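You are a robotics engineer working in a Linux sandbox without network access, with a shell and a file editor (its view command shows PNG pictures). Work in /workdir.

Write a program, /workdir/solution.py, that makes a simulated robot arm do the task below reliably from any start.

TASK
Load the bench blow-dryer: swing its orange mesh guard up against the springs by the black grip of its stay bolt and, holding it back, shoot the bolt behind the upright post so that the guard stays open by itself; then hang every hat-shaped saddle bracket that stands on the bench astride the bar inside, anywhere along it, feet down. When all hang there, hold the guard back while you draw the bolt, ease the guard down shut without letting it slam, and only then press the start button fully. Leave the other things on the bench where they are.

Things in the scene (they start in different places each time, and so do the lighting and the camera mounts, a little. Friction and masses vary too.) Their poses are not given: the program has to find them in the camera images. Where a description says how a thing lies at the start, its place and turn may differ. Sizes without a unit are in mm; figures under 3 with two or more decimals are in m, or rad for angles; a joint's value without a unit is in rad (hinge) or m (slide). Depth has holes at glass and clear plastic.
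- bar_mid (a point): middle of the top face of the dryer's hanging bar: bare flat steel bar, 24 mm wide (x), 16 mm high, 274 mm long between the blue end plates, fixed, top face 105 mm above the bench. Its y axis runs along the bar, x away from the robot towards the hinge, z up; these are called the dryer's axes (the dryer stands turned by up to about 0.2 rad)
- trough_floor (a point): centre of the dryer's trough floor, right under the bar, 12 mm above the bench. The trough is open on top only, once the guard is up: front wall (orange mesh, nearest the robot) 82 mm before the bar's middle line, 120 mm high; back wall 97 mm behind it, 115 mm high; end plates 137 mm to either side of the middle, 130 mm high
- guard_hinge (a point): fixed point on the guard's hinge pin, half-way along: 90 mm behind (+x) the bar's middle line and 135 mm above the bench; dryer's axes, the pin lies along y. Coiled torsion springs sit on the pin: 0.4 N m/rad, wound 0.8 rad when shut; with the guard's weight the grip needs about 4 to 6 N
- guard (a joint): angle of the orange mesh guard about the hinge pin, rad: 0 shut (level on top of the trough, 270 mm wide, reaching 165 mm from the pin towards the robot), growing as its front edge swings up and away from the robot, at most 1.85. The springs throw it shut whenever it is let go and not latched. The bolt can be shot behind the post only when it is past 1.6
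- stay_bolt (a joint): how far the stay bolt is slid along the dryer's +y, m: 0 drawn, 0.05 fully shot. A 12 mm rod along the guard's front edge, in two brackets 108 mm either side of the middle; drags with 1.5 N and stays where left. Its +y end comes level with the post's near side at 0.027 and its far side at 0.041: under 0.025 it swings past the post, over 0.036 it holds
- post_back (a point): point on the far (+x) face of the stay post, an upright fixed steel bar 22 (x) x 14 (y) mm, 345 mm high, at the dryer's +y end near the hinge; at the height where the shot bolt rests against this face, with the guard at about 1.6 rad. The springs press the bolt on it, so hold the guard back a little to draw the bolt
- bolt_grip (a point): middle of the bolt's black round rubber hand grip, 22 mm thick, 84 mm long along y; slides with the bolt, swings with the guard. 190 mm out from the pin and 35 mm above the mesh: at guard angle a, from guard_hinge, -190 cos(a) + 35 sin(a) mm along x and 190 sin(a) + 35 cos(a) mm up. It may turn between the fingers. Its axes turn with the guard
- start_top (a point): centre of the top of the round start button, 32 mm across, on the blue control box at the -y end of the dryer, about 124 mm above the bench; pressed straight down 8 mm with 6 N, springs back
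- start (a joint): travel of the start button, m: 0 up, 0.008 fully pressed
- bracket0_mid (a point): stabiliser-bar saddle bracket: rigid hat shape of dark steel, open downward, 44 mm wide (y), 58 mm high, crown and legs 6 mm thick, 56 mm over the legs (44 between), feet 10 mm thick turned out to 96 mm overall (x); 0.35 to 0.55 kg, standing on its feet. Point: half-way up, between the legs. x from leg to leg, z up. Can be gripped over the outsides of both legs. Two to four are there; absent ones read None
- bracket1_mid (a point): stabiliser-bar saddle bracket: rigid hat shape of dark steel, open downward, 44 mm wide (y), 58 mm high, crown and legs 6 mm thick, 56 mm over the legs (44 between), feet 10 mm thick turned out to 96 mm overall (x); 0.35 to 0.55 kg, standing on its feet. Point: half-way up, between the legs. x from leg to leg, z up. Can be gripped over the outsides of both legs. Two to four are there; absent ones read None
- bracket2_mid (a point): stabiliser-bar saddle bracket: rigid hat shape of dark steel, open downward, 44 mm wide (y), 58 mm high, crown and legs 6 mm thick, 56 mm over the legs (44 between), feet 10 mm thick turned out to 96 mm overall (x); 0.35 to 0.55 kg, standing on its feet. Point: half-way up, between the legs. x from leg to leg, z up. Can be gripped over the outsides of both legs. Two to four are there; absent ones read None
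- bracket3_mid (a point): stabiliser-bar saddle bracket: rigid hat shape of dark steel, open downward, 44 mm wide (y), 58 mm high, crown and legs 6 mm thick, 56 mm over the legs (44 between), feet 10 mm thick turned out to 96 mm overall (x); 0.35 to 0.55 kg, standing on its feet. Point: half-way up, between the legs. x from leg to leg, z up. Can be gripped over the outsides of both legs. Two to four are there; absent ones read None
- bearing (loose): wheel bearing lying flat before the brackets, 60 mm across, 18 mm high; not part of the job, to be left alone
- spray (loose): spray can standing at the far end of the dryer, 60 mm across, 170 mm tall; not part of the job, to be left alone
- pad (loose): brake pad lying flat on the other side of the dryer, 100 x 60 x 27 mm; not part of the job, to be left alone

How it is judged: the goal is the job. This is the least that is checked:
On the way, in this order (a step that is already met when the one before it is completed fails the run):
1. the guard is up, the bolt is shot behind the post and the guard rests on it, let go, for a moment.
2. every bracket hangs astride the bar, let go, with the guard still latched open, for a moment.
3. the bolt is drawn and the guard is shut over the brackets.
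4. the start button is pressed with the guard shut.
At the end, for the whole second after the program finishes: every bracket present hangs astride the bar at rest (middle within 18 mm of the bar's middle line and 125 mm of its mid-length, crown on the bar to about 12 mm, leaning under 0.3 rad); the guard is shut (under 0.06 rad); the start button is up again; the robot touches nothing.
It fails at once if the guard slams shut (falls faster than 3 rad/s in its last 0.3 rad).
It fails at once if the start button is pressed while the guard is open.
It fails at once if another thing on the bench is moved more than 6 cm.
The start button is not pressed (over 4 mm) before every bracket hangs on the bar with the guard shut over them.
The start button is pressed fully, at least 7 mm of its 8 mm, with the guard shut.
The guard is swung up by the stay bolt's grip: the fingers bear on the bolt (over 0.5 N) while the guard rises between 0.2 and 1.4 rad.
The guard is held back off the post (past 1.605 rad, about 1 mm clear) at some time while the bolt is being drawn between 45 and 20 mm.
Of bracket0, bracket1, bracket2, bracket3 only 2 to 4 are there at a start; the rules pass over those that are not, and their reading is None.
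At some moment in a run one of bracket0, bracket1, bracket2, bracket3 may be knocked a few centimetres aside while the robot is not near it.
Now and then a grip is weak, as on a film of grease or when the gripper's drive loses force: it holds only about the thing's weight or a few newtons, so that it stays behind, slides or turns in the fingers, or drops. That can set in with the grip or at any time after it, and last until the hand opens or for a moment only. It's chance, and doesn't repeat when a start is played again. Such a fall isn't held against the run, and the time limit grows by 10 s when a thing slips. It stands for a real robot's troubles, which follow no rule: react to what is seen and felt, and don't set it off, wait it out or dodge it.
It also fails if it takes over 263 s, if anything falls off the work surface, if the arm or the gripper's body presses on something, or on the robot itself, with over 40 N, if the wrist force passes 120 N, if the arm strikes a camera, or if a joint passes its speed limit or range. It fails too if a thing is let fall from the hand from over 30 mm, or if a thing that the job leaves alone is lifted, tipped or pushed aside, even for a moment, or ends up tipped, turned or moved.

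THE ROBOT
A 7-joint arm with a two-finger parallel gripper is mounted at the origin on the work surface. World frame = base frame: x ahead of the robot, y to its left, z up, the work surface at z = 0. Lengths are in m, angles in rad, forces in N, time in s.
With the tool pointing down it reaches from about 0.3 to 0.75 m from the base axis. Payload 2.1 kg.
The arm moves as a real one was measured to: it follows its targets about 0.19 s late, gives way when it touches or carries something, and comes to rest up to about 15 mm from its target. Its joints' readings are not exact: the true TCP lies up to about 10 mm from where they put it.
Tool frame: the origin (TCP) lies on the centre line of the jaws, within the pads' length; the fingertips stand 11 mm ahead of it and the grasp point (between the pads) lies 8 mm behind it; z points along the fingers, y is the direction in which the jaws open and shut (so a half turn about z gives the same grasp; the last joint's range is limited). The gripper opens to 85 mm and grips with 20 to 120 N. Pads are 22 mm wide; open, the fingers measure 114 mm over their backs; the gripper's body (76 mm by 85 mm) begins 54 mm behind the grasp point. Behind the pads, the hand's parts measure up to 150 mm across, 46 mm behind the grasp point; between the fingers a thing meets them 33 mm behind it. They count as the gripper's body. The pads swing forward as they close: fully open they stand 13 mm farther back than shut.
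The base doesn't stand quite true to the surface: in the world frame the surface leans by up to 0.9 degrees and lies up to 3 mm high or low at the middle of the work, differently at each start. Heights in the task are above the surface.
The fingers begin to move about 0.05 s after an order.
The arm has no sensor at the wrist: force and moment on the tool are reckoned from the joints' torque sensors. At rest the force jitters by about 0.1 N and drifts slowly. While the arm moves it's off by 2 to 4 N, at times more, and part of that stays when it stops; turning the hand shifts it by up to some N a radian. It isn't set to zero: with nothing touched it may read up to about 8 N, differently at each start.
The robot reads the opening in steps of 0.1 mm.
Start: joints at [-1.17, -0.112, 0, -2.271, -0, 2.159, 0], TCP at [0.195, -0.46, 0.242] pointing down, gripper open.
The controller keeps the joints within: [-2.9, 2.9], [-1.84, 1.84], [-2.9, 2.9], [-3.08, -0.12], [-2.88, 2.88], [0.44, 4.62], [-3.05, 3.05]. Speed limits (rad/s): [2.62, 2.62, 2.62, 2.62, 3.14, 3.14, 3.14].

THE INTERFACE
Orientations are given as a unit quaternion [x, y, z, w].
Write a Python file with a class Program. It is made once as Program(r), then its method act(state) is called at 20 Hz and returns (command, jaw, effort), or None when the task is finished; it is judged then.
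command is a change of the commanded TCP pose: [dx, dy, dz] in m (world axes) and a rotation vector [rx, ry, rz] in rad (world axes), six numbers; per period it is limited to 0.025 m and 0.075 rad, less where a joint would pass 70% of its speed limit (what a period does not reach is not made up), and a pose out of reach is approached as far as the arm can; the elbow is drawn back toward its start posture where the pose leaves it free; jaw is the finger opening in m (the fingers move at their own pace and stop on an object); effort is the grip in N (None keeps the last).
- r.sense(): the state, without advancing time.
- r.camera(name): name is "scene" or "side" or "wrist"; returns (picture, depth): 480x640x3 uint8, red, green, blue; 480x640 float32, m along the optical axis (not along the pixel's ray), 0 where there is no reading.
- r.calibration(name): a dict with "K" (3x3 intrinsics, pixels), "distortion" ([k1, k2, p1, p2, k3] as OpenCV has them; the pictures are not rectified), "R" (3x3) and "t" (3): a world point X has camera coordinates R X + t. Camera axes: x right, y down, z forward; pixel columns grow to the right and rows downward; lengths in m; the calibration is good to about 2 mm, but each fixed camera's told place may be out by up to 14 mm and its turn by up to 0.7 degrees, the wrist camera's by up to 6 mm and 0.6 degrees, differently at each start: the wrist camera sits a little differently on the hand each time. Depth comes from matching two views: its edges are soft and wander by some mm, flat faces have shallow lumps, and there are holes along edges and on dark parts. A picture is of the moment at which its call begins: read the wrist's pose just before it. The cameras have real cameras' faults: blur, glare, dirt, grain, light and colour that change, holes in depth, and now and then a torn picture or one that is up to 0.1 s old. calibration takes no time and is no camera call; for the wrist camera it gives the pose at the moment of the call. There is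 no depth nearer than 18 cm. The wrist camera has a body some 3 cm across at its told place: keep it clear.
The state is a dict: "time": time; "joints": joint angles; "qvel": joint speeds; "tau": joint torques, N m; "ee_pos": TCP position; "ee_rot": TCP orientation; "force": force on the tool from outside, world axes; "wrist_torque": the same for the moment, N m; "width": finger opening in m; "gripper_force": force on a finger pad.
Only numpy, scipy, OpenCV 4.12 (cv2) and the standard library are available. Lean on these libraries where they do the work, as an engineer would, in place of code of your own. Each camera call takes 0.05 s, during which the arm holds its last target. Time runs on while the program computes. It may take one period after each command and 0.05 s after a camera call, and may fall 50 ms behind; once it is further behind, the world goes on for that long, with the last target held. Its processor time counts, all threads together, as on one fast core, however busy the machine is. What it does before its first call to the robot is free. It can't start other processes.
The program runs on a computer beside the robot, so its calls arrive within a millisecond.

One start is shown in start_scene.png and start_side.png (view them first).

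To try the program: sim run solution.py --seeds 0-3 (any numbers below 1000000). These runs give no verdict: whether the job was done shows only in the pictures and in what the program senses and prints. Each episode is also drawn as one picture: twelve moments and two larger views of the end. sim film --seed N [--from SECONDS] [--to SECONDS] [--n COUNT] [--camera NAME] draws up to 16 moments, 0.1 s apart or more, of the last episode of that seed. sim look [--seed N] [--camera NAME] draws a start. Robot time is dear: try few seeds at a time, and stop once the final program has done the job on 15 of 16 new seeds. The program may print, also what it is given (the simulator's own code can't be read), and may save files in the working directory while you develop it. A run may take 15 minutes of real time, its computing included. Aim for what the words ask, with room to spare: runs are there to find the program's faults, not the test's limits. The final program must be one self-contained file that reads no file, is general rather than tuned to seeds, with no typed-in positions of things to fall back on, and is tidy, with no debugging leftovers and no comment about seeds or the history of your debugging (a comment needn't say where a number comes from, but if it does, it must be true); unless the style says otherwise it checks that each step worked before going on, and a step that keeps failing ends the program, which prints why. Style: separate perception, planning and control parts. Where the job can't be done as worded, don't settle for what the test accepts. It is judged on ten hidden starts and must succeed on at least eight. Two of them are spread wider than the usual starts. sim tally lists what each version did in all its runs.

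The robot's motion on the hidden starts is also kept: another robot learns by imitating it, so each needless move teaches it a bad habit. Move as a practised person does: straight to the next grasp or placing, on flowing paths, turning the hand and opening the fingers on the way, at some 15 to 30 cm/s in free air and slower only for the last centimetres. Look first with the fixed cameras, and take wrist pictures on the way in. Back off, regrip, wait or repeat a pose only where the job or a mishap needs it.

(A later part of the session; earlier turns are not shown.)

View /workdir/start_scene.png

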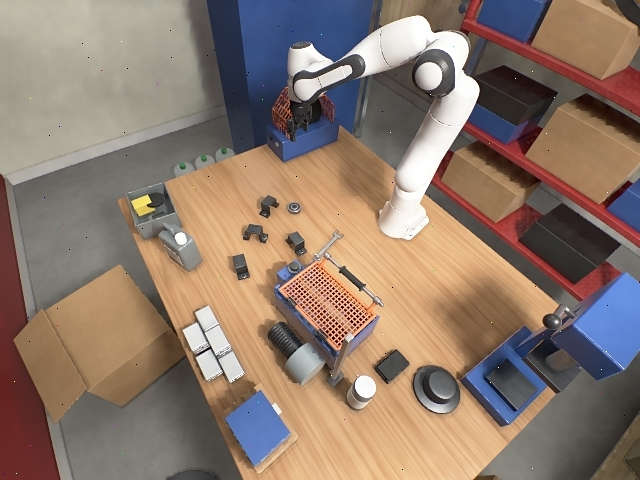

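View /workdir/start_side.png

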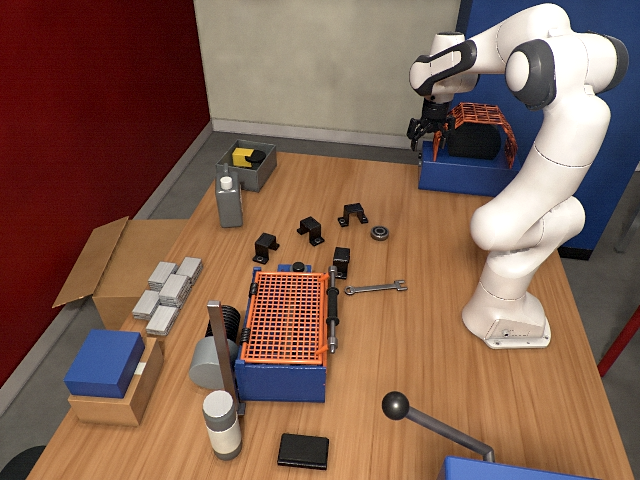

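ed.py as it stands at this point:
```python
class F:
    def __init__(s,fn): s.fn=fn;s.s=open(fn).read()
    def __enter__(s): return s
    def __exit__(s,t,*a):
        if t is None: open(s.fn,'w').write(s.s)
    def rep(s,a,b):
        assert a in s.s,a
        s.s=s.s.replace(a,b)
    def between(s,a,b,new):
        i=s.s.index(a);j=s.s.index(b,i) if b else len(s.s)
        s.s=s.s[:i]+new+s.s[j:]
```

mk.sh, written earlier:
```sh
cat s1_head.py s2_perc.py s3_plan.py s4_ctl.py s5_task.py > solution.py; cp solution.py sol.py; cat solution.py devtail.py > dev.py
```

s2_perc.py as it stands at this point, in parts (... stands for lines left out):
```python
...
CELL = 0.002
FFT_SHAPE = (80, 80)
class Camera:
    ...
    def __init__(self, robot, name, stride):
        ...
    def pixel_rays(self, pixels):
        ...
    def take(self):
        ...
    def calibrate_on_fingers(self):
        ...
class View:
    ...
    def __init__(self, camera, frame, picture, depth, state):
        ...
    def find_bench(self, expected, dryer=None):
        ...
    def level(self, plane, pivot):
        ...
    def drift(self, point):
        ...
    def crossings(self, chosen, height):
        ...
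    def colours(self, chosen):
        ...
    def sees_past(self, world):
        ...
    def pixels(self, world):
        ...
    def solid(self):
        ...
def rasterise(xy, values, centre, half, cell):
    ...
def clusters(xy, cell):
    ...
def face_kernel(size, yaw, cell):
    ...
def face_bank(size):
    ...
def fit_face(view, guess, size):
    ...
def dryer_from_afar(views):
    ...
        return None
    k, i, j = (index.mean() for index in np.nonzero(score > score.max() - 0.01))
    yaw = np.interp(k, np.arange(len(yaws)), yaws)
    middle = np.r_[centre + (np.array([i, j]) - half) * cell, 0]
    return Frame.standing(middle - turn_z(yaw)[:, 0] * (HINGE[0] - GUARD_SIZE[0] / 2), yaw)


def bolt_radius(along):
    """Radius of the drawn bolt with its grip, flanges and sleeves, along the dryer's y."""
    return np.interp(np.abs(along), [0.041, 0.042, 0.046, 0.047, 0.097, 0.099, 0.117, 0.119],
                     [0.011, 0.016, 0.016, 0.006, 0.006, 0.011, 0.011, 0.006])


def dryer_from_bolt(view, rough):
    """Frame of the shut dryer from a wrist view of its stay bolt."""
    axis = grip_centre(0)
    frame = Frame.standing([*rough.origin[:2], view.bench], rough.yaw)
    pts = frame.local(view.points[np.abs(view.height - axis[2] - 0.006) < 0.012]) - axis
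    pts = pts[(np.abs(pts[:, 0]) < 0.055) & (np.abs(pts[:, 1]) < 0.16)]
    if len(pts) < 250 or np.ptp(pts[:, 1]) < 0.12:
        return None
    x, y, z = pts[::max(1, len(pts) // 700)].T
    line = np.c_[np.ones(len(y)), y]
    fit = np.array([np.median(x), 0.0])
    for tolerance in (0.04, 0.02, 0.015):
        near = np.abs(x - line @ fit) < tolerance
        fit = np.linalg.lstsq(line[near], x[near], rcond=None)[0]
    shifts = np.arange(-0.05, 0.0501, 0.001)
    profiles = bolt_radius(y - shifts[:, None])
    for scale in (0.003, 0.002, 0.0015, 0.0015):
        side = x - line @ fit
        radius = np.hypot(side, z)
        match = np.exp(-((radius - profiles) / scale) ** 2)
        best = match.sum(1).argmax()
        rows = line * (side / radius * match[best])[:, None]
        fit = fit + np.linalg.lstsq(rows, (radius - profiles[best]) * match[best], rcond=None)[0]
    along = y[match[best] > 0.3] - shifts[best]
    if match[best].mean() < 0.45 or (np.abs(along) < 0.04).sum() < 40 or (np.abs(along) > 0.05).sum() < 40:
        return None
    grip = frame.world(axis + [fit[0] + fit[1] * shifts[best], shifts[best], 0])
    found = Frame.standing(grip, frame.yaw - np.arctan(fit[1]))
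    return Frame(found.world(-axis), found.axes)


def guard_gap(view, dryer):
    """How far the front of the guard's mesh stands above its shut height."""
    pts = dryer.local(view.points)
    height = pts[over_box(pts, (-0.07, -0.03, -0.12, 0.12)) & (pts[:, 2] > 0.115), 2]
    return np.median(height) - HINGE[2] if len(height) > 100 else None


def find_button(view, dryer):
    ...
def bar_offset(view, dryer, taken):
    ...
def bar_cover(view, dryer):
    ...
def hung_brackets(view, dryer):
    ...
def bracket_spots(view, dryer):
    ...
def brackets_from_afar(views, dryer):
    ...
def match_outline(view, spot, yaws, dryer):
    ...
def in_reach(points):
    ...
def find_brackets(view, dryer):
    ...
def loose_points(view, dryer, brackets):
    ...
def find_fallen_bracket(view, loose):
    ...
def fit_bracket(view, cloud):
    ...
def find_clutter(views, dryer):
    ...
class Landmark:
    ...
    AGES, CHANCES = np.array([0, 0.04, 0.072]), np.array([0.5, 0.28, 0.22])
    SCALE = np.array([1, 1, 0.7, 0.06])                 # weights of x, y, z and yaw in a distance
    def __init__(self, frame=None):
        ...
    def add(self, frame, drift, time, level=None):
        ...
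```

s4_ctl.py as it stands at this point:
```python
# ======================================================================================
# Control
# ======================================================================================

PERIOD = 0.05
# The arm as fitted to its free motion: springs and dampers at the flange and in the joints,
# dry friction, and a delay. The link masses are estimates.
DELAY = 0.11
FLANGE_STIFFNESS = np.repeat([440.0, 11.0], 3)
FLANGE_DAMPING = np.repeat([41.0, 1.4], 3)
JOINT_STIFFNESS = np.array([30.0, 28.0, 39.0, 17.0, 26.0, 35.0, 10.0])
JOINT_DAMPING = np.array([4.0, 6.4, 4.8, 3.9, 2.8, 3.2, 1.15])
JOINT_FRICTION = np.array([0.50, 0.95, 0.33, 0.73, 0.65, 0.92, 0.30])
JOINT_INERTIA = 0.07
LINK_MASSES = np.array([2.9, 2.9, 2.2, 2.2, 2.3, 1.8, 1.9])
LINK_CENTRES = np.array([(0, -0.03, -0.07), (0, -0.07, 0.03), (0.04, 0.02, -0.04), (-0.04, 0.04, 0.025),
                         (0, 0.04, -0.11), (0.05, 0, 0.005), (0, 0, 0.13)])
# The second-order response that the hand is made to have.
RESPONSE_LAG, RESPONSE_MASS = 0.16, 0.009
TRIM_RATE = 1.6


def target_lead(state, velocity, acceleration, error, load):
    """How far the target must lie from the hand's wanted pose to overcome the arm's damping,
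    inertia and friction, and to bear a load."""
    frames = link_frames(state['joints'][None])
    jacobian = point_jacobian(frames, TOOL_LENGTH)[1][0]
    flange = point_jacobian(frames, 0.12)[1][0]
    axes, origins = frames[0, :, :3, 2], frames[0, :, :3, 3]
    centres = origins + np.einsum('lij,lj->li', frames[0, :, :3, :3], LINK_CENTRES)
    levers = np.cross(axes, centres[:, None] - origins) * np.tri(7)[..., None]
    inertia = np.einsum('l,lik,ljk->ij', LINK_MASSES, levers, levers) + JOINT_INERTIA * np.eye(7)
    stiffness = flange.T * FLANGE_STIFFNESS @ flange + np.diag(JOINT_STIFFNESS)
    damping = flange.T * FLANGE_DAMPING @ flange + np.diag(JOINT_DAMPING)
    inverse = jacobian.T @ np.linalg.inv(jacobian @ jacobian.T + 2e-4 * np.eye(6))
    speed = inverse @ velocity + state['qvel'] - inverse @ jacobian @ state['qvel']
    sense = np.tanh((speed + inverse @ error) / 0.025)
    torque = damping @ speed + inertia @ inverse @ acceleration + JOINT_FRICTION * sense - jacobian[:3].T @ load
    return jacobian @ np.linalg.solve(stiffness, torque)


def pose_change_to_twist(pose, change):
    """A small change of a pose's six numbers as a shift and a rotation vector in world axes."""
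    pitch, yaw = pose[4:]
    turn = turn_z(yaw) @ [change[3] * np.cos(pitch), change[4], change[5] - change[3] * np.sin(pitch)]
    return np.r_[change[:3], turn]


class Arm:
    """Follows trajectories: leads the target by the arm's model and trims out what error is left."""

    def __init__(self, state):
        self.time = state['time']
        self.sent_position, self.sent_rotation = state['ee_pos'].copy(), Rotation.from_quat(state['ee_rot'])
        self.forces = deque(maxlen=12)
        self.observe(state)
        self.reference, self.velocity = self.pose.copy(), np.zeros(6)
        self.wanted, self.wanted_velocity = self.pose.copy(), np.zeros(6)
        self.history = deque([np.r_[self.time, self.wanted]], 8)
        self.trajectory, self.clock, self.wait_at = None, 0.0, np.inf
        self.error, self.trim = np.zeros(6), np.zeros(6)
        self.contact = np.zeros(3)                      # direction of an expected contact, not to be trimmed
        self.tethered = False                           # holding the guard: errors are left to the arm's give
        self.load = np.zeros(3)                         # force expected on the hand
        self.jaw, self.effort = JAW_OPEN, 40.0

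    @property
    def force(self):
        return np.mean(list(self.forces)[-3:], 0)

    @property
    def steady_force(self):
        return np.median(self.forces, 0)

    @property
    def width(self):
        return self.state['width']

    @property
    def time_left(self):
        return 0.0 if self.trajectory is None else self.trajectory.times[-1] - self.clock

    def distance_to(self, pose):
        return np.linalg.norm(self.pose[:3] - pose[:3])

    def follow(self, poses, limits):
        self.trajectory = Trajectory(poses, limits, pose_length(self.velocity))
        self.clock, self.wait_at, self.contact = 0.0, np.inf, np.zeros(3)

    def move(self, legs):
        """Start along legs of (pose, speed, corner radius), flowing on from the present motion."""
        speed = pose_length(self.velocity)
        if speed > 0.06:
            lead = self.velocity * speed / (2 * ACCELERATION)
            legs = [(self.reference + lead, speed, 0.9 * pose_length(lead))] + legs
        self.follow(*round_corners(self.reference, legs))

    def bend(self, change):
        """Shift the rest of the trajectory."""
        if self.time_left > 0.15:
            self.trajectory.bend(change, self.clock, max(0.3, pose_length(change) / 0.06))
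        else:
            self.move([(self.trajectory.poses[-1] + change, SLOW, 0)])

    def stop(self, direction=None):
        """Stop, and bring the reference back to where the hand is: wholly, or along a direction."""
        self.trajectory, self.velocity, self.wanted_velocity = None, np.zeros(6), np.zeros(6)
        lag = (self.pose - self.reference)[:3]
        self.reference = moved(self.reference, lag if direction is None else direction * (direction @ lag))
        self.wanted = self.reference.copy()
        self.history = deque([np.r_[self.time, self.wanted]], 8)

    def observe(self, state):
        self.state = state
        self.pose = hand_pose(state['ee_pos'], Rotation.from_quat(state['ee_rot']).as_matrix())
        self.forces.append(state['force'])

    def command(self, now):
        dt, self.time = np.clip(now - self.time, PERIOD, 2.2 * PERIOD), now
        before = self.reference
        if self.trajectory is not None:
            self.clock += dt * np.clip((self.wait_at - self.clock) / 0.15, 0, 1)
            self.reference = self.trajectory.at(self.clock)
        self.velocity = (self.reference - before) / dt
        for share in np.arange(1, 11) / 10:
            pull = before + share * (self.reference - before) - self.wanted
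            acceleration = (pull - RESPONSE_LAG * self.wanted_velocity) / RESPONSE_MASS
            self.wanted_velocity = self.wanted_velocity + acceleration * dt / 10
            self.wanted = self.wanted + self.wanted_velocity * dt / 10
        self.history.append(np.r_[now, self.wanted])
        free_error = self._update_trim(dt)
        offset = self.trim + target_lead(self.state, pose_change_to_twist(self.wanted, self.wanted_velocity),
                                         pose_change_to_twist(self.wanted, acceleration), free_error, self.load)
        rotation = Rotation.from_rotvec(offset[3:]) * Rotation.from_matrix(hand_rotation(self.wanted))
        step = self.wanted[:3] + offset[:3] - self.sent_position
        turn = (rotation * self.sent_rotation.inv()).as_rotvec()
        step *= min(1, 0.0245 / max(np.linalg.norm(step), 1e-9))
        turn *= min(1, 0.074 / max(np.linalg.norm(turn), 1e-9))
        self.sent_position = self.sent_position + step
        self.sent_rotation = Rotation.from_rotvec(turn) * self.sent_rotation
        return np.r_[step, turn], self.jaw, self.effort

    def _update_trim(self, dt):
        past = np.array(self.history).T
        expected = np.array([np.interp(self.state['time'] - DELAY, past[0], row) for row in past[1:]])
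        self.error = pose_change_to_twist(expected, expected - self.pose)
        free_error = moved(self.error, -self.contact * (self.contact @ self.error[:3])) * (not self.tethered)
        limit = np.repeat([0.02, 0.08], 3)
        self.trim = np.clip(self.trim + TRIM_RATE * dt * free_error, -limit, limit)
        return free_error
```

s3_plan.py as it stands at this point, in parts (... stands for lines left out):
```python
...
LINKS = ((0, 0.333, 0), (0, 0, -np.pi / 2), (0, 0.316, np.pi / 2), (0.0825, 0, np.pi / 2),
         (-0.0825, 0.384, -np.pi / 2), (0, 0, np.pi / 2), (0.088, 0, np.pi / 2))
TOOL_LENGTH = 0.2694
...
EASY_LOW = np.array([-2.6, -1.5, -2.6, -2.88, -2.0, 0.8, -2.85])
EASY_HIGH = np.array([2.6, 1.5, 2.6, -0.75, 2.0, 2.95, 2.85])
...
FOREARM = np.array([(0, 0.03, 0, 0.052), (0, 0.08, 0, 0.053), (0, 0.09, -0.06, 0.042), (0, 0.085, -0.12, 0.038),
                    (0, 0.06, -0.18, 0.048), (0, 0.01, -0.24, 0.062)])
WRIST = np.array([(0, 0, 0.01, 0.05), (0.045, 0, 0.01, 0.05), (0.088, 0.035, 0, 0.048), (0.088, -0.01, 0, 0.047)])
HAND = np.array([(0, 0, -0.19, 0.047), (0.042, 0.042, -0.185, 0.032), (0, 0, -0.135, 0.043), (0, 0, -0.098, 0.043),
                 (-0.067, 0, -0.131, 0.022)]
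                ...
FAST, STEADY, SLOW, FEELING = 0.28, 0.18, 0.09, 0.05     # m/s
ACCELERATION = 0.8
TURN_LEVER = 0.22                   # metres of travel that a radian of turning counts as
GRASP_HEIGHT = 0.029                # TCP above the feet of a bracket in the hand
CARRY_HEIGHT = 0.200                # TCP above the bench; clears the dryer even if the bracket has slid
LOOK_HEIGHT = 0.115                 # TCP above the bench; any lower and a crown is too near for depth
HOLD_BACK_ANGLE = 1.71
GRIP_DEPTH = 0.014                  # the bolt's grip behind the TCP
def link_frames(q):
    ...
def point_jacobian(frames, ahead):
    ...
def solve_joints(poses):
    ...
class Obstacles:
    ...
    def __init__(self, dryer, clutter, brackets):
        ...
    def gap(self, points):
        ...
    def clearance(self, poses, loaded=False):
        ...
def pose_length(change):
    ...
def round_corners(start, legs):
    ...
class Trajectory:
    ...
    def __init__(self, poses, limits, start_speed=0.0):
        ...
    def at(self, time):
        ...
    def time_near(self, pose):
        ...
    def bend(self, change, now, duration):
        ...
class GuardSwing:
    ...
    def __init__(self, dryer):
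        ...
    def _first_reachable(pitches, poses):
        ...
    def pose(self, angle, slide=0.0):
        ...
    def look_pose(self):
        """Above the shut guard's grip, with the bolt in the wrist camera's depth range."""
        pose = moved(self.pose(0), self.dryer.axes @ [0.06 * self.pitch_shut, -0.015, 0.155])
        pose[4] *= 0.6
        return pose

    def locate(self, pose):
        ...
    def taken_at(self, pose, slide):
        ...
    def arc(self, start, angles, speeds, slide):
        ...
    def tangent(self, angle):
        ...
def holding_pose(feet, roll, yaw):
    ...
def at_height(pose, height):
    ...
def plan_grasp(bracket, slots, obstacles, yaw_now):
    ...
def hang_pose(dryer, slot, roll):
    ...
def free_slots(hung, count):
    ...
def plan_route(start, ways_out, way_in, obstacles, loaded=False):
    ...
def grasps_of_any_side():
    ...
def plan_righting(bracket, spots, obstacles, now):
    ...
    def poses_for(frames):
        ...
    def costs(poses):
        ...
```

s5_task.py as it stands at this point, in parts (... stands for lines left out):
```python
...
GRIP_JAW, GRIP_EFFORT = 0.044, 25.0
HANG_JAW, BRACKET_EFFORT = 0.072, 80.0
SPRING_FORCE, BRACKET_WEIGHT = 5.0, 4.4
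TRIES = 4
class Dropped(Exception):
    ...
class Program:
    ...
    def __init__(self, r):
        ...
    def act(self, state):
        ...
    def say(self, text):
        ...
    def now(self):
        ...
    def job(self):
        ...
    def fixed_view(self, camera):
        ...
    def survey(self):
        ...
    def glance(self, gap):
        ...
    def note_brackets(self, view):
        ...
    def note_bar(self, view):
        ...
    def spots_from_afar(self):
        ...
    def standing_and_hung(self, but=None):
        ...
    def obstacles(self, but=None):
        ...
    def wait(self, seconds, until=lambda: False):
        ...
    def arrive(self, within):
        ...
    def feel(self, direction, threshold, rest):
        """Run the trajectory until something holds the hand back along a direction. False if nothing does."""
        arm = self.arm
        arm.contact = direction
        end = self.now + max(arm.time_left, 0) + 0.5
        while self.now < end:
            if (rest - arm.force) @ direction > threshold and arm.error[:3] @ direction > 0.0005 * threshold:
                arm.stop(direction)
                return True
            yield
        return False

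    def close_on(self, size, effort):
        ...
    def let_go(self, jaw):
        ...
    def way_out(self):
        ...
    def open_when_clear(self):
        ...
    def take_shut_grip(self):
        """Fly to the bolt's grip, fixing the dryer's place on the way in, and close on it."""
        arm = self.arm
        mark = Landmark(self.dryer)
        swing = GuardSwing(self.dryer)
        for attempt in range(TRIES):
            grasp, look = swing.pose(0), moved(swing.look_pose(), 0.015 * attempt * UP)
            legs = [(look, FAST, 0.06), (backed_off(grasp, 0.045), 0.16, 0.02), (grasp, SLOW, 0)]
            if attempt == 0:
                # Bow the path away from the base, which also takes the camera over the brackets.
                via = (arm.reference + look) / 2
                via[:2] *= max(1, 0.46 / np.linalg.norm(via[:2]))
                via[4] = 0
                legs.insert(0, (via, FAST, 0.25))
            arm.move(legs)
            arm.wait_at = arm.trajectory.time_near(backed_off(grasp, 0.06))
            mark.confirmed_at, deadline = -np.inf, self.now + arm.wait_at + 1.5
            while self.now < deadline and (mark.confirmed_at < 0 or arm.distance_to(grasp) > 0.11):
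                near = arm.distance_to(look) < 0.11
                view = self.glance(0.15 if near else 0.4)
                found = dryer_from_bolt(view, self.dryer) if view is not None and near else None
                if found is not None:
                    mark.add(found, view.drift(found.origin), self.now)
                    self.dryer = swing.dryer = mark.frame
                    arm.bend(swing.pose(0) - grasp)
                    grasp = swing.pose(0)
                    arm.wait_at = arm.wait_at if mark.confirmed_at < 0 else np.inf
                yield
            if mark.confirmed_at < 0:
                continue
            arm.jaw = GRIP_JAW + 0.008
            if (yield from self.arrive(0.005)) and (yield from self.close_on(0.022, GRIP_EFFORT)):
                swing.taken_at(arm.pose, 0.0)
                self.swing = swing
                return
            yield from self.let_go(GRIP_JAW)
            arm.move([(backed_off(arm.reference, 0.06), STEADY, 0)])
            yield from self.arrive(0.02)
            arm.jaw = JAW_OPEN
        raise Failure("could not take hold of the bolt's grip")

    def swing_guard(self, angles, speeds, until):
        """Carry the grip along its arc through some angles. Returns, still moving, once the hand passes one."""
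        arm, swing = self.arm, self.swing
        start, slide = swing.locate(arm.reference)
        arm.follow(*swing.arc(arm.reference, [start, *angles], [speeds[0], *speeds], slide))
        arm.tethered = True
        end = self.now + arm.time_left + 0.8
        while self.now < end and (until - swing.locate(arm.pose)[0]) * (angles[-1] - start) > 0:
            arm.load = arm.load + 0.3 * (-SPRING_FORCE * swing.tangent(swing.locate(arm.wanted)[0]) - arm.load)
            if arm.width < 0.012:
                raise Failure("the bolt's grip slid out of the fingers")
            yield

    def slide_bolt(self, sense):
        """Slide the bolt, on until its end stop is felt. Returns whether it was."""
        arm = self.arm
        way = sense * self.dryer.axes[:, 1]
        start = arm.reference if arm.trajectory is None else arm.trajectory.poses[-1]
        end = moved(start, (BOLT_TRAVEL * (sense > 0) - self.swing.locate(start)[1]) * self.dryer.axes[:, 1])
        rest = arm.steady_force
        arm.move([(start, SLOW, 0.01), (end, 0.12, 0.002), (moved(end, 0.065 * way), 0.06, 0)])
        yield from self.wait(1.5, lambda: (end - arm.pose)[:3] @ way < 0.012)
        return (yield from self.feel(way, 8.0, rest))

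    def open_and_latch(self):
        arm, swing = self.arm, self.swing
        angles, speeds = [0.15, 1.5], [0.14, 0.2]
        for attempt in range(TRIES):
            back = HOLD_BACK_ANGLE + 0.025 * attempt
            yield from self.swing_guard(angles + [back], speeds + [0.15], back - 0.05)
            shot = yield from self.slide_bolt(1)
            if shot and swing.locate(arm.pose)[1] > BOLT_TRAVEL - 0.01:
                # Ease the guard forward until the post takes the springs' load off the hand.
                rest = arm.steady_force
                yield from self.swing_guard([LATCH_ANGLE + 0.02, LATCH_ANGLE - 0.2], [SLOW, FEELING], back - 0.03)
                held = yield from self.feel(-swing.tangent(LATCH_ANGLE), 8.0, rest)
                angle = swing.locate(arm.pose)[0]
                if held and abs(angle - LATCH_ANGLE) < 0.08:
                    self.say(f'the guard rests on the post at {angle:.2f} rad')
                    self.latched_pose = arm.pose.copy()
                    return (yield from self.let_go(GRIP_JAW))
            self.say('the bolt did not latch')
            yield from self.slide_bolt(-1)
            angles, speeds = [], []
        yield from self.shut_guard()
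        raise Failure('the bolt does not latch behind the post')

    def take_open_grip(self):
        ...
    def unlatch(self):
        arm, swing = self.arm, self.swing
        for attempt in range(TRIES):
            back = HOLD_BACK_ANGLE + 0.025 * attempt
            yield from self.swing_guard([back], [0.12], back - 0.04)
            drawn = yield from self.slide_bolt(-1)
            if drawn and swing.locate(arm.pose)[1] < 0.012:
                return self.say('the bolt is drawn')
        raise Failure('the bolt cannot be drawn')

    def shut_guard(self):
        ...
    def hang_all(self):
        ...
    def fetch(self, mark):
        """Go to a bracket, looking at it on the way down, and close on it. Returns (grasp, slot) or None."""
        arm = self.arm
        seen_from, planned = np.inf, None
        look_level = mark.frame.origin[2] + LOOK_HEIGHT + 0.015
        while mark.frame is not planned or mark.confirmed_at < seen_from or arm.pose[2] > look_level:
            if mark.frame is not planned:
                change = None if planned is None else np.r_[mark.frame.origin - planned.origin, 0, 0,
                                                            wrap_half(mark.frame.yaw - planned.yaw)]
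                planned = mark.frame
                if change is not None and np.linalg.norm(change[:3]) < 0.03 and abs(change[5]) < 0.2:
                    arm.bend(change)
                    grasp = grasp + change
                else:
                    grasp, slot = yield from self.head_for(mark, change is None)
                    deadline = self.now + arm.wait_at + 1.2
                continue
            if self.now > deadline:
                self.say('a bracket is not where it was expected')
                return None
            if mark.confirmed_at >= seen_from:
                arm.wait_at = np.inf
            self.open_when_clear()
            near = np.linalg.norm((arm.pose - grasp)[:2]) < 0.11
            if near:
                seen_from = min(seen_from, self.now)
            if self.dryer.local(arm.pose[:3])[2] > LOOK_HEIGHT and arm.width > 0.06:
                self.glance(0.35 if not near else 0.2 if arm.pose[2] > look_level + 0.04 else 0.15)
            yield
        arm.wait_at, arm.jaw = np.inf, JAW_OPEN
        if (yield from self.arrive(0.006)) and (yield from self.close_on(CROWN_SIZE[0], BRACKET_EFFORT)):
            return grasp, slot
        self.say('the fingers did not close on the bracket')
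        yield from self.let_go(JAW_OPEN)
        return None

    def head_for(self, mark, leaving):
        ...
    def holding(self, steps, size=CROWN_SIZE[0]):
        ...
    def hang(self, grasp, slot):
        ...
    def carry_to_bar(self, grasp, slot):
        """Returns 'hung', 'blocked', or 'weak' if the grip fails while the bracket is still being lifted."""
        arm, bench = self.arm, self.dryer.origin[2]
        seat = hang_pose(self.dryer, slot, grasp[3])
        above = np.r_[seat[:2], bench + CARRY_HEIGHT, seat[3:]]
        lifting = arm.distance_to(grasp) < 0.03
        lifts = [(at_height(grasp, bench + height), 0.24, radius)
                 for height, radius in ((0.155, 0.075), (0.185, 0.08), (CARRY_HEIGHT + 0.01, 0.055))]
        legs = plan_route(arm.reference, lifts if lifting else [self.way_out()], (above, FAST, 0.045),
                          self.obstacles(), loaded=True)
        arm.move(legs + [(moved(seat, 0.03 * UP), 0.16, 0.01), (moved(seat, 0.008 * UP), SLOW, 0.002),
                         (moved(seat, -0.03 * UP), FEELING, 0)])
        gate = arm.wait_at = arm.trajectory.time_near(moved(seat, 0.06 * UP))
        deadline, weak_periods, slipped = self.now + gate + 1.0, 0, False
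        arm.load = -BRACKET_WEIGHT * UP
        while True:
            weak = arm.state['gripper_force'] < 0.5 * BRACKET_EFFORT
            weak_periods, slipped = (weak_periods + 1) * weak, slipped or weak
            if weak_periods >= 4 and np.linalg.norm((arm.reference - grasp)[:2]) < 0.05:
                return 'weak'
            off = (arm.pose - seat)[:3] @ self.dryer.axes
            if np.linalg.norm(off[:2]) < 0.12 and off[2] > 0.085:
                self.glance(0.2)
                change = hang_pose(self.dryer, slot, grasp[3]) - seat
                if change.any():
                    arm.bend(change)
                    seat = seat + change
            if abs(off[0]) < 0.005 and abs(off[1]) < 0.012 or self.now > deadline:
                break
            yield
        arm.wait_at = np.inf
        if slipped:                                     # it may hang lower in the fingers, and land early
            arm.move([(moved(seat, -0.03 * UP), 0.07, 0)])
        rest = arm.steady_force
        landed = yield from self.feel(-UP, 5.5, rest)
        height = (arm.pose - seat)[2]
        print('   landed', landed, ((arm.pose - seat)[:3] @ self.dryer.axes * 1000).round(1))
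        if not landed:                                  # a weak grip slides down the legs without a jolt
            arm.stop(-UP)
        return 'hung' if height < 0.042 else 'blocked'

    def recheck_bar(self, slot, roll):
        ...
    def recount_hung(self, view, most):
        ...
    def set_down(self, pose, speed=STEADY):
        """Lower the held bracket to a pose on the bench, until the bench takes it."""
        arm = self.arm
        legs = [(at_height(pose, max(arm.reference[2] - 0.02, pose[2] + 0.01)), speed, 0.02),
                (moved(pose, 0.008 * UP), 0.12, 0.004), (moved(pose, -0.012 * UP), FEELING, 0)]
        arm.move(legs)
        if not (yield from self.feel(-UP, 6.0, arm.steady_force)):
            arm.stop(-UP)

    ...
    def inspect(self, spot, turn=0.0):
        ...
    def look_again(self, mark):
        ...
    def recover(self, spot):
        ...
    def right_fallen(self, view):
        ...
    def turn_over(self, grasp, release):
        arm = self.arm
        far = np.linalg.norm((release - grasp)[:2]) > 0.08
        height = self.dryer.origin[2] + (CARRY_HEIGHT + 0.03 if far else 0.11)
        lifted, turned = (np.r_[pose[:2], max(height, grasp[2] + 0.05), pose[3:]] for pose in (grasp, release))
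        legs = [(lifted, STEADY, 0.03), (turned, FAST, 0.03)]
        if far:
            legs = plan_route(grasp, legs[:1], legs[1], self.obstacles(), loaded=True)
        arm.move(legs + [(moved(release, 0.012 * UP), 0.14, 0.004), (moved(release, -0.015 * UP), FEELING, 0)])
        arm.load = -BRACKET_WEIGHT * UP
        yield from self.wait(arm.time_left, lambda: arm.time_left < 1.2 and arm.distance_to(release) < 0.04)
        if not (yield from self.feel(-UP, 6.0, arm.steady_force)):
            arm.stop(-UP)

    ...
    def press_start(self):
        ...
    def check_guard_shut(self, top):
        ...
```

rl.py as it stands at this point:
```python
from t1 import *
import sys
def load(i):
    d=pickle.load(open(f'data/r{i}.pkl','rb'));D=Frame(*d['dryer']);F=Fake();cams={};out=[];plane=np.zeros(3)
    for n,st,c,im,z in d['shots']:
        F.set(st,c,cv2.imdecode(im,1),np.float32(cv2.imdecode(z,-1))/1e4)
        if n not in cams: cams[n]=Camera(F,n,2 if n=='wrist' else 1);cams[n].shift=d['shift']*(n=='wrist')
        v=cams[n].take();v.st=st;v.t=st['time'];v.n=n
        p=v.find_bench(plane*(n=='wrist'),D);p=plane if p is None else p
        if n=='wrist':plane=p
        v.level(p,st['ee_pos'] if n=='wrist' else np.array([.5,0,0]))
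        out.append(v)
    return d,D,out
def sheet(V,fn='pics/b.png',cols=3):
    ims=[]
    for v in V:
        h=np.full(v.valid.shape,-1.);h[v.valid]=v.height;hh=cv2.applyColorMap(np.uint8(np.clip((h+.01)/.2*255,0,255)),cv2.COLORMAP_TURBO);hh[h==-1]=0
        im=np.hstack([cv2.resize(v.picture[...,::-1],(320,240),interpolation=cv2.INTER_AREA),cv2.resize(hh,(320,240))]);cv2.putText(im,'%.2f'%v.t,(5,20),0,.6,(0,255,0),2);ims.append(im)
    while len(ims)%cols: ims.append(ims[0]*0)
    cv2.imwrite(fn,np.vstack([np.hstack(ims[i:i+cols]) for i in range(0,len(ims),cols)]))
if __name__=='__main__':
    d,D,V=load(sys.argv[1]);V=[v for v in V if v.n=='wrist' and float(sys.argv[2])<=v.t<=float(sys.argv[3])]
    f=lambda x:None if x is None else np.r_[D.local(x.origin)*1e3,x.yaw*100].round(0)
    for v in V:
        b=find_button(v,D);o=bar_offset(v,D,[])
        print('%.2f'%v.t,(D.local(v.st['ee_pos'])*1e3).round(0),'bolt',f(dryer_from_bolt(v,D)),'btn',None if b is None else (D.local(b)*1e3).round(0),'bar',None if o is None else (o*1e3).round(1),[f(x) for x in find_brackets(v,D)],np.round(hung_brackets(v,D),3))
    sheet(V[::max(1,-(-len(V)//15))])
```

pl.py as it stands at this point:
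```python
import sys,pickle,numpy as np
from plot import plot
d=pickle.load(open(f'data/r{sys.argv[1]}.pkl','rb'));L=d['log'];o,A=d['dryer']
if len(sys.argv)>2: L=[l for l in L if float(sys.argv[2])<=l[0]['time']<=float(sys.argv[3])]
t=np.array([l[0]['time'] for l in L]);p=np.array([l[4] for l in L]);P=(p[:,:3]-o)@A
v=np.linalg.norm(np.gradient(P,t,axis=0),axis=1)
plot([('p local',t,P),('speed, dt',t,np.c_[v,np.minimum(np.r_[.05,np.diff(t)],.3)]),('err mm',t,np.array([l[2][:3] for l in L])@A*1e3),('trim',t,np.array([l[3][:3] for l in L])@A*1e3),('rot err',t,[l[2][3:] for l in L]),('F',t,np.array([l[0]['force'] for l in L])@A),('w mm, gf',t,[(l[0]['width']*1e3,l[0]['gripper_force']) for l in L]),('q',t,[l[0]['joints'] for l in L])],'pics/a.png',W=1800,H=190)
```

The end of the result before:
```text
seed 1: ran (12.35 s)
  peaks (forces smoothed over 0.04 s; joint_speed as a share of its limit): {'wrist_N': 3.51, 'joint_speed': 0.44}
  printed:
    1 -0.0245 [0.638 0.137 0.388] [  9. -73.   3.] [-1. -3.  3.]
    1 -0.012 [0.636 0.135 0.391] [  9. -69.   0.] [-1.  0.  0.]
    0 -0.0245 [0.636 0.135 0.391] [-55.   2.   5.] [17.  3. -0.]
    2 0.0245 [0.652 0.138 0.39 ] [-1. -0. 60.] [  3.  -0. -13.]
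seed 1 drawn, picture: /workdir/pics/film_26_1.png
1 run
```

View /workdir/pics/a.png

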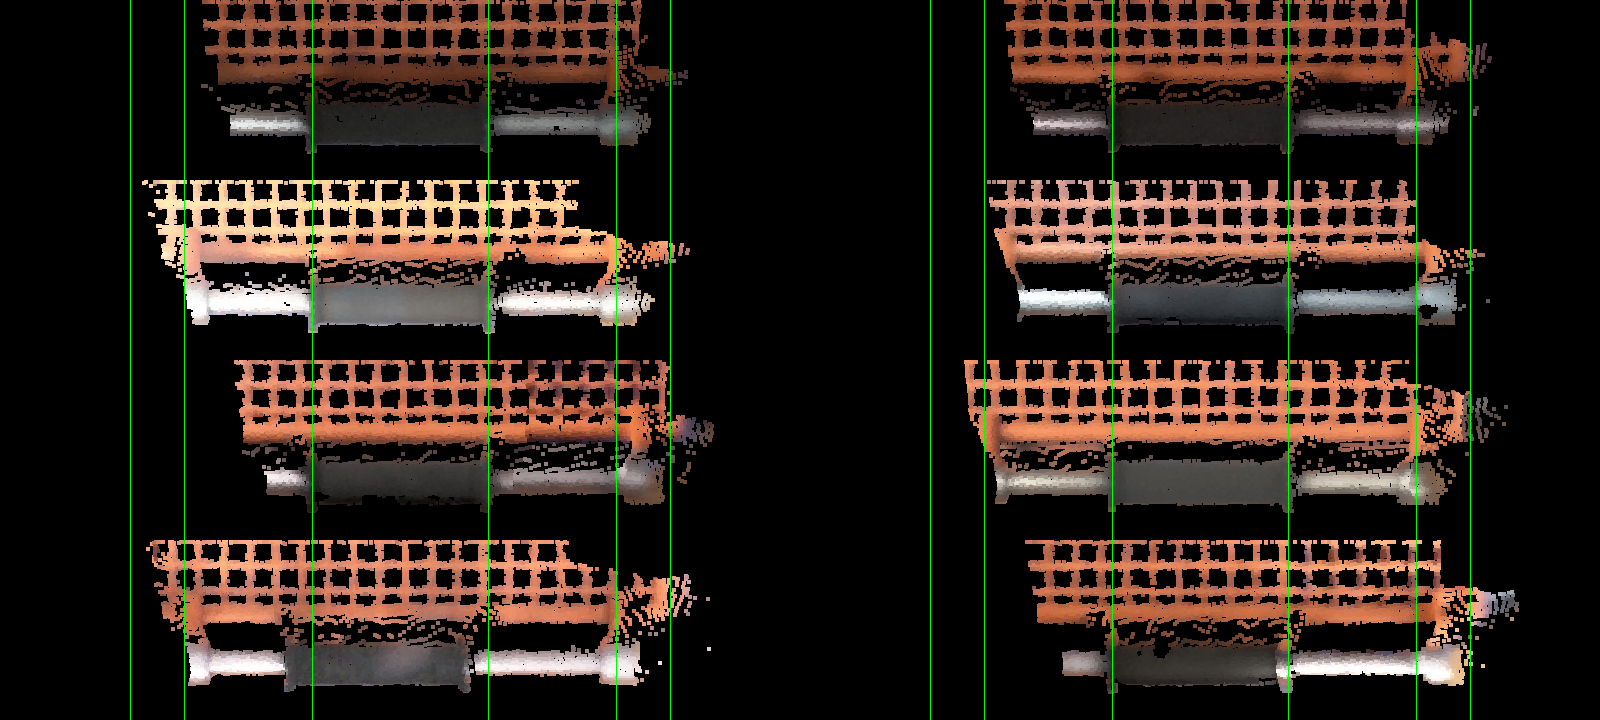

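```bash
cd /workdir; python3 - <<'E'
from ed import F
with F('s2_perc.py') as f:
    f.between("def bolt_radius","def dryer_from_bolt",'''ROD_RADIUS = 0.006


def grip_radius(along):
    """Radius of the bolt about the middle of its flanged grip."""
    return np.interp(np.abs(along), [0.041, 0.042, 0.046, 0.047], [0.011, 0.016, 0.016, ROD_RADIUS])


def sleeve_radius(along):
    """Radius of the bolt with the sleeves it slides in, about the middle of the guard."""
    return np.interp(np.abs(along), [0.097, 0.099, 0.117, 0.119], [ROD_RADIUS, 0.011, 0.011, ROD_RADIUS])


''')
    f.rep('"""Frame of the shut dryer from a wrist view of its stay bolt."""','"""From a wrist view of the stay bolt: the frame of the shut dryer and the bolt\'s slide, or None."""')
    f.between("    shifts = np.arange(-0.05","def guard_gap",'''    shifts = np.arange(-0.05, 0.0601, 0.001)
    grips, sleeves = grip_radius(y - shifts[:, None]), sleeve_radius(y - shifts[:, None])
    slides = shifts[:, None] - shifts
    for scale in (0.003, 0.002, 0.0015, 0.0015):
        side = x - line @ fit
        radius = np.hypot(side, z)
        bare, with_grip, with_sleeves = (np.exp(-((radius - profile) / scale) ** 2).sum(-1)
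                                         for profile in (ROD_RADIUS, grips, sleeves))
        score = (with_grip[:, None] + with_sleeves) * ((slides > -0.002) & (slides < 0.025))
        i, j = np.unravel_index(score.argmax(), score.shape)
        misfit = radius - np.maximum(grips[i], sleeves[j])
        match = np.exp(-(misfit / scale) ** 2)
        fit = fit + np.linalg.lstsq(line * (side / radius * match)[:, None], misfit * match, rcond=None)[0]
    if match.mean() < 0.45 or with_grip[i] - bare < 40 or with_sleeves[j] - bare < 5:
        return None
    middle = frame.world(axis + [fit[0] + fit[1] * shifts[j], shifts[j], 0])
    found = Frame.standing(middle, frame.yaw - np.arctan(fit[1]))
    return Frame(found.world(-axis), found.axes), slides[i, j]


''')
with F('s4_ctl.py') as f:
    f.rep("TRIM_RATE = 1.6\n","TRIM_RATE = 1.6\nJOINT_STEP = 0.52 * PERIOD * np.array([2.62] * 4 + [3.14] * 3)     # a larger step might be cut short unseen\n")
    f.rep('''def target_lead(state, velocity''','''def damped_inverse(jacobian):
    return jacobian.T @ np.linalg.inv(jacobian @ jacobian.T + 2e-4 * np.eye(6))


def target_lead(frames, joint_speed, velocity''')
    f.rep('''    frames = link_frames(state['joints'][None])
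    jacobian = point''','''    jacobian = point''')
    f.rep("    inverse = jacobian.T @ np.linalg.inv(jacobian @ jacobian.T + 2e-4 * np.eye(6))\n    speed","    inverse = damped_inverse(jacobian)\n    speed")
    f.rep("state['qvel'] - inverse @ jacobian @ state['qvel']","joint_speed - inverse @ jacobian @ joint_speed")
    f.between("        offset = self.trim + target","        rotation = Rot",'''        frames = link_frames(self.state['joints'][None])
        offset = self.trim + target_lead(frames, self.state['qvel'], pose_change_to_twist(self.wanted, self.wanted_velocity),
                                         pose_change_to_twist(self.wanted, acceleration), free_error, self.load)
''')
    f.between("        step *= min(1, 0.0245","        self.sent_position = self.sent",'''        joint_step = damped_inverse(point_jacobian(frames, TOOL_LENGTH)[1][0]) @ np.r_[step, turn]
        excess = max(1, np.linalg.norm(step) / 0.0245, np.linalg.norm(turn) / 0.074, np.abs(joint_step / JOINT_STEP).max())
        step, turn = step / excess, turn / excess
''')
    f.rep("[0.02, 0.08]","[0.05, 0.15]")
with F('s3_plan.py') as f:
    f.rep("self.pose(0), self.dryer.axes @ [0.06 * self.pitch_shut, -0.015","self.pose(0), self.dryer.axes @ [0.06 * self.pitch_shut, -0.01")
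with F('s5_task.py') as f:
    f.rep("        swing = GuardSwing(self.dryer)\n","        swing, slides = GuardSwing(self.dryer), []\n        slide = 0.01                                    # the bolt may start part of the way along\n")
    f.rep("grasp, look = swing.pose(0), moved","grasp, look = swing.pose(0, slide), moved")
    f.between("                    mark.add(found","                    arm.wait_at = arm.wait_at if",'''                    mark.add(found[0], view.drift(found[0].origin), self.now)
                    slides.append(found[1])
                    self.dryer = swing.dryer = mark.frame
                    slide = np.median(slides)
                    arm.bend(swing.pose(0, slide) - grasp)
                    grasp = swing.pose(0, slide)
''')
    f.rep("swing.taken_at(arm.pose, 0.0)","swing.taken_at(arm.pose, slide)\n                self.say(f'holding the bolt, slid by {slide * 1000:.0f} mm')")
    f.rep('''        yield from self.wait(1.5, lambda: (end - arm.pose)[:3] @ way < 0.012)
        return (yield from self.feel(way, 8.0, rest))''','''        stopped = yield from self.feel(way, 9.0, rest)
        print('   slide', stopped, self.swing.locate(arm.pose))
        return stopped''')
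    f.rep("> BOLT_TRAVEL - 0.01:","> BOLT_TRAVEL - 0.012:")
    f.rep("swing.locate(arm.pose)[1] < 0.012:","swing.locate(arm.pose)[1] < 0.015:")
    f.rep('''slid out of the fingers")
            yield
''','''slid out of the fingers")
            if np.linalg.norm(arm.error[:3]) > 0.05:
                raise Failure('the guard is jammed')
            yield
''')
    f.rep('''            if mark.confirmed_at >= seen_from:
''','''            if mark.confirmed_at >= seen_from and np.linalg.norm(arm.error[:2]) < 0.007:
''')
    f.rep('''            if (rest - arm.force) @ direction > threshold and arm.error[:3] @ direction > 0.0005 * threshold:
                arm.stop(direction)
                return True
            yield
        return False''','''            if (rest - arm.force) @ direction > threshold and arm.error[:3] @ direction > 0.0005 * threshold:
                break
            yield
        arm.stop(direction)
        return self.now < end''')
    f.rep('''        if not landed:                                  # a weak grip slides down the legs without a jolt
            arm.stop(-UP)
''','')
    f.rep('''        if not (yield from self.feel(-UP, 6.0, arm.steady_force)):
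            arm.stop(-UP)
''','''        yield from self.feel(-UP, 6.0, arm.steady_force)
''')
with F('rl.py') as f:
    f.rep("f(dryer_from_bolt(v,D))","(lambda r:r and (f(r[0]),round(r[1]*1e3)))(dryer_from_bolt(v,D))")
E
sh mk.sh; for i in 2 3 4 5 6 7 8 9; do python3 rl.py $i 2 4.5 | grep -o '^.*btn' | grep -v 'bolt None' ; echo; done
```

```text
3.00 [-132. -108.  299.] bolt (array([-1., -4.,  1., 17.]), 3) btn
3.15 [-131.  -72.  299.] bolt (array([-1., -3.,  1., 18.]), 4) btn
3.30 [-127.  -39.  295.] bolt (array([ 1., 11., -2., 17.]), 3) btn
3.45 [-120.  -16.  281.] bolt (array([-1., -0.,  2., 18.]), 1) btn

2.36 [-127. -126.  292.] bolt (array([ -1.,  -4.,  -1., -20.]), 2) btn
2.51 [-131.  -85.  297.] bolt (array([ -1.,   5.,   0., -20.]), 3) btn
2.66 [-131.  -50.  296.] bolt (array([ -1.,  -3.,  -1., -20.]), 3) btn
2.81 [-124.  -26.  285.] bolt (array([ -1.,   0.,  -0., -20.]), 0) btn
2.96 [-115.  -12.  265.] bolt (array([  3.,   4., -11., -21.]), 0) btn

2.38 [-135. -127.  298.] bolt (array([ -0., -18.,  -1.,   2.]), 16) btn
2.52 [-127.  -87.  301.] bolt (array([ -1., -17.,  -1.,   3.]), 17) btn
2.67 [-121.  -56.  298.] bolt (array([ 2., -5., -4.,  1.]), 16) btn
2.83 [-118.  -36.  282.] bolt (array([  0., -13.,  -0.,   3.]), 14) btn

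2.78 [-124.  -90.  297.] bolt (array([ 0., -6.,  1., -6.]), 14) btn
2.93 [-124.  -53.  295.] bolt (array([ 0.,  2.,  0., -6.]), 15) btn
3.08 [-122.  -26.  285.] bolt (array([ 0., -3.,  1., -5.]), 14) btn
3.23 [-117.  -10.  268.] bolt (array([ 2.,  3., -7., -7.]), 12) btn

3.02 [-109. -107.  297.] bolt (array([  2.,   3.,  -1., -10.]), 0) btn
3.17 [-115.  -72.  298.] bolt (array([  3.,  -6.,  -1., -10.]), 2) btn
3.33 [-118.  -41.  292.] bolt (array([  2.,   2.,  -3., -10.]), 2) btn
3.48 [-115.  -18.  278.] bolt (array([  4.,   6.,  -8., -10.]), -1) btn

2.74 [-127. -118.  297.] bolt (array([  0.,   7.,  -1., -13.]), 10) btn
2.89 [-131.  -78.  299.] bolt (array([ -0., -12.,  -1., -11.]), 12) btn
3.04 [-131.  -44.  297.] bolt (array([ -0.,  -8.,  -1., -11.]), 8) btn
3.19 [-123.  -20.  284.] bolt (array([  0.,  -7.,  -0., -11.]), 8) btn

3.09 [ -90. -101.  298.] bolt (array([ -6.,  14.,  -1., -19.]), 2) btn
3.24 [-103.  -64.  300.] bolt (array([ -1.,  -3.,  -1., -17.]), 3) btn
3.39 [-112.  -32.  296.] bolt (array([ -1.,  -0.,  -1., -17.]), 0) btn
3.54 [-116.  -10.  281.] bolt (array([ -1.,  -0.,  -1., -17.]), 0) btn

3.01 [-113. -136.  296.] bolt (array([ -3., -11.,   1., -18.]), 17) btn
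3.16 [-123. -102.  297.] bolt (array([ -3., -10.,   1., -17.]), 16) btn
3.31 [-129.  -69.  292.] bolt (array([ -1., -17.,   1., -17.]), 15) btn
3.46 [-128.  -41.  277.] bolt (array([ -0.,  -5.,  -8., -18.]), 16) btn
```

```bash
cd /workdir; sim run dev.py --seeds 3,4,6,7 | grep -v drawn,
```

```text
seed 3: ran (35.52 s, 0.37 s of it while the program computed)
  peaks (forces smoothed over 0.04 s; joint_speed as a share of its limit): {'wrist_N': 18.33, 'joint_speed': 0.43}
  printed:
      0.1 s  found the dryer and 2 brackets
      4.2 s  holding the bolt, slid by 16 mm
       slide True (np.float64(1.706570199570102), np.float64(0.04798132679774801))
      8.3 s  the guard rests on the post at 1.57 rad
       landed True [ 1.  -0.  -0.4]
     16.0 s  bracket 1 hangs on the bar
       landed True [ 3.4  0.5 -1.2]
     22.6 s  bracket 2 hangs on the bar
       slide True (np.float64(1.6740932979114571), np.float64(-0.0019726455267173914))
     27.7 s  the bolt is drawn
     30.6 s  the guard is down at -0.00 rad
       gaps [np.float64(0.007091192635295895)]
     33.2 s  pressed the start button by 10 mm
     34.0 s  done, with 2 brackets hung
    log 10
seed 4: ran (36.96 s, 0.41 s of it while the program computed)
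  peaks (forces smoothed over 0.04 s; joint_speed as a share of its limit): {'wrist_N': 23.09, 'joint_speed': 0.45}
  printed:
      0.1 s  found the dryer and 2 brackets
      4.8 s  holding the bolt, slid by 16 mm
       slide True (np.float64(1.7191297014681983), np.float64(0.0452641362473037))
      8.9 s  the guard rests on the post at 1.58 rad
       landed True [ 2.3  3.4 -2.1]
     16.5 s  bracket 1 hangs on the bar
       landed True [2.3 1.7 2. ]
     24.1 s  bracket 2 hangs on the bar
       slide True (np.float64(1.660816879625581), np.float64(-0.0019263566287662575))
     28.9 s  the bolt is drawn
     31.9 s  the guard is down at -0.01 rad
       gaps [np.float64(0.005307286182817117)]
     34.6 s  pressed the start button by 8 mm
     35.4 s  done, with 2 brackets hung
    log 11
seed 6: ran (43.08 s, 0.48 s of it while the program computed)
  peaks (forces smoothed over 0.04 s; joint_speed as a share of its limit): {'wrist_N': 18.8, 'joint_speed': 0.42}
  printed:
      0.1 s  found the dryer and 3 brackets
      4.5 s  holding the bolt, slid by 15 mm
       slide True (np.float64(1.7101996094361218), np.float64(0.047348686141692894))
      8.6 s  the guard rests on the post at 1.59 rad
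       landed True [1.7 1.5 0.4]
     15.7 s  bracket 1 hangs on the bar
       landed True [ 3.5  2.1 -3.5]
     22.8 s  bracket 2 hangs on the bar
       landed True [ 0.6  1.2 -3.5]
     30.3 s  bracket 3 hangs on the bar
       slide True (np.float64(1.6685511790018908), np.float64(-0.0019649431150382717))
     35.2 s  the bolt is drawn
     38.0 s  the guard is down at -0.01 rad
       gaps [np.float64(7.917822303449285e-05)]
     40.7 s  pressed the start button by 8 mm
     41.5 s  done, with 3 brackets hung
    log 12
seed 7: stopped at 16.74 s: the arm or the gripper's body pressed on something with over 40 N (arm wrist1 on guard_c0) (16.74 s, 0.16 s of it while the program computed)
  peaks (forces smoothed over 0.04 s; joint_speed as a share of its limit): {'wrist_N': 24.17, 'joint_speed': 0.44}
  printed:
      0.1 s  found the dryer and 2 brackets
      4.6 s  holding the bolt, slid by 10 mm
       slide True (np.float64(1.713348253675853), np.float64(0.04420314977748874))
      8.7 s  the guard rests on the post at 1.58 rad
     12.9 s  a bracket is not where it was expected
4 run
```

```bash
cd /workdir; sim film --seed 7 --from 9 --to 16.7 --n 16 --camera side
cat > devtail.py <<'E'

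import pickle as _pk, os as _os, time as _tm
_P=Program
class _R:
    def __init__(s,r,d): s.r=r;s.d=d;s.k=0
    def sense(s): return s.r.sense()
    def calibration(s,n): return s.r.calibration(n)
    def camera(s,n):
        st=s.r.sense();c=s.r.calibration(n);im,z=s.r.camera(n)
        with open(f'{s.d}/{s.k:04d}.pkl','wb') as f:_pk.dump((n,st,c,cv2.imencode('.jpg',im)[1],np.uint16(np.minimum(z,6)*1e4)),f)
        s.k+=1;return im,z
class Program(_P):
    def __init__(s,r):
        i=20
        while True:
            try: _os.mkdir(f'data/r{i}');break
            except FileExistsError: i+=1
        print('log',i);s.f=open(f'data/r{i}/log','wb');super().__init__(_R(r,f'data/r{i}'))
    def act(s,st):
        t=_tm.process_time();o=super().act(st);a=s.arm
        _pk.dump((st,a.reference.copy(),a.error.copy(),a.trim.copy(),a.pose.copy(),_tm.process_time()-t,None if s.dryer is None else (s.dryer.origin,s.dryer.axes),s.wrist.shift,o,[(m.frame.origin,m.frame.yaw,m.confirmed_at) for m in s.brackets]),s.f);s.f.flush()
        return o
E
cat > ld.py <<'E'
import pickle,glob
def ld(i,shots=True):
    L=[];f=open(f'data/r{i}/log','rb')
    try:
        while 1: L.append(pickle.load(f))
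    except EOFError: pass
    return dict(log=L,dryer=L[-1][6],shift=L[-1][7],shots=[pickle.load(open(x,'rb')) for x in sorted(glob.glob(f'data/r{i}/*.pkl'))] if shots else [])
E
sed -i "s|d=pickle.load(open(f'data/r{i}.pkl','rb'))|d=ld(i)|; s|cv2.imdecode(z,-1)|z|; s|^import sys|import sys\nfrom ld import ld|" rl.py
sed -i "s|d=pickle.load(open(f'data/r{sys.argv\[1\]}.pkl','rb'))|from ld import ld;d=ld(sys.argv[1],False)|" pl.py; df -h . | tail -1
```

View /workdir/pics/part_6_7.png

```text
picture: /workdir/pics/part_6_7.png
/dev/vda        252G  2.9G   79G   4% /
```

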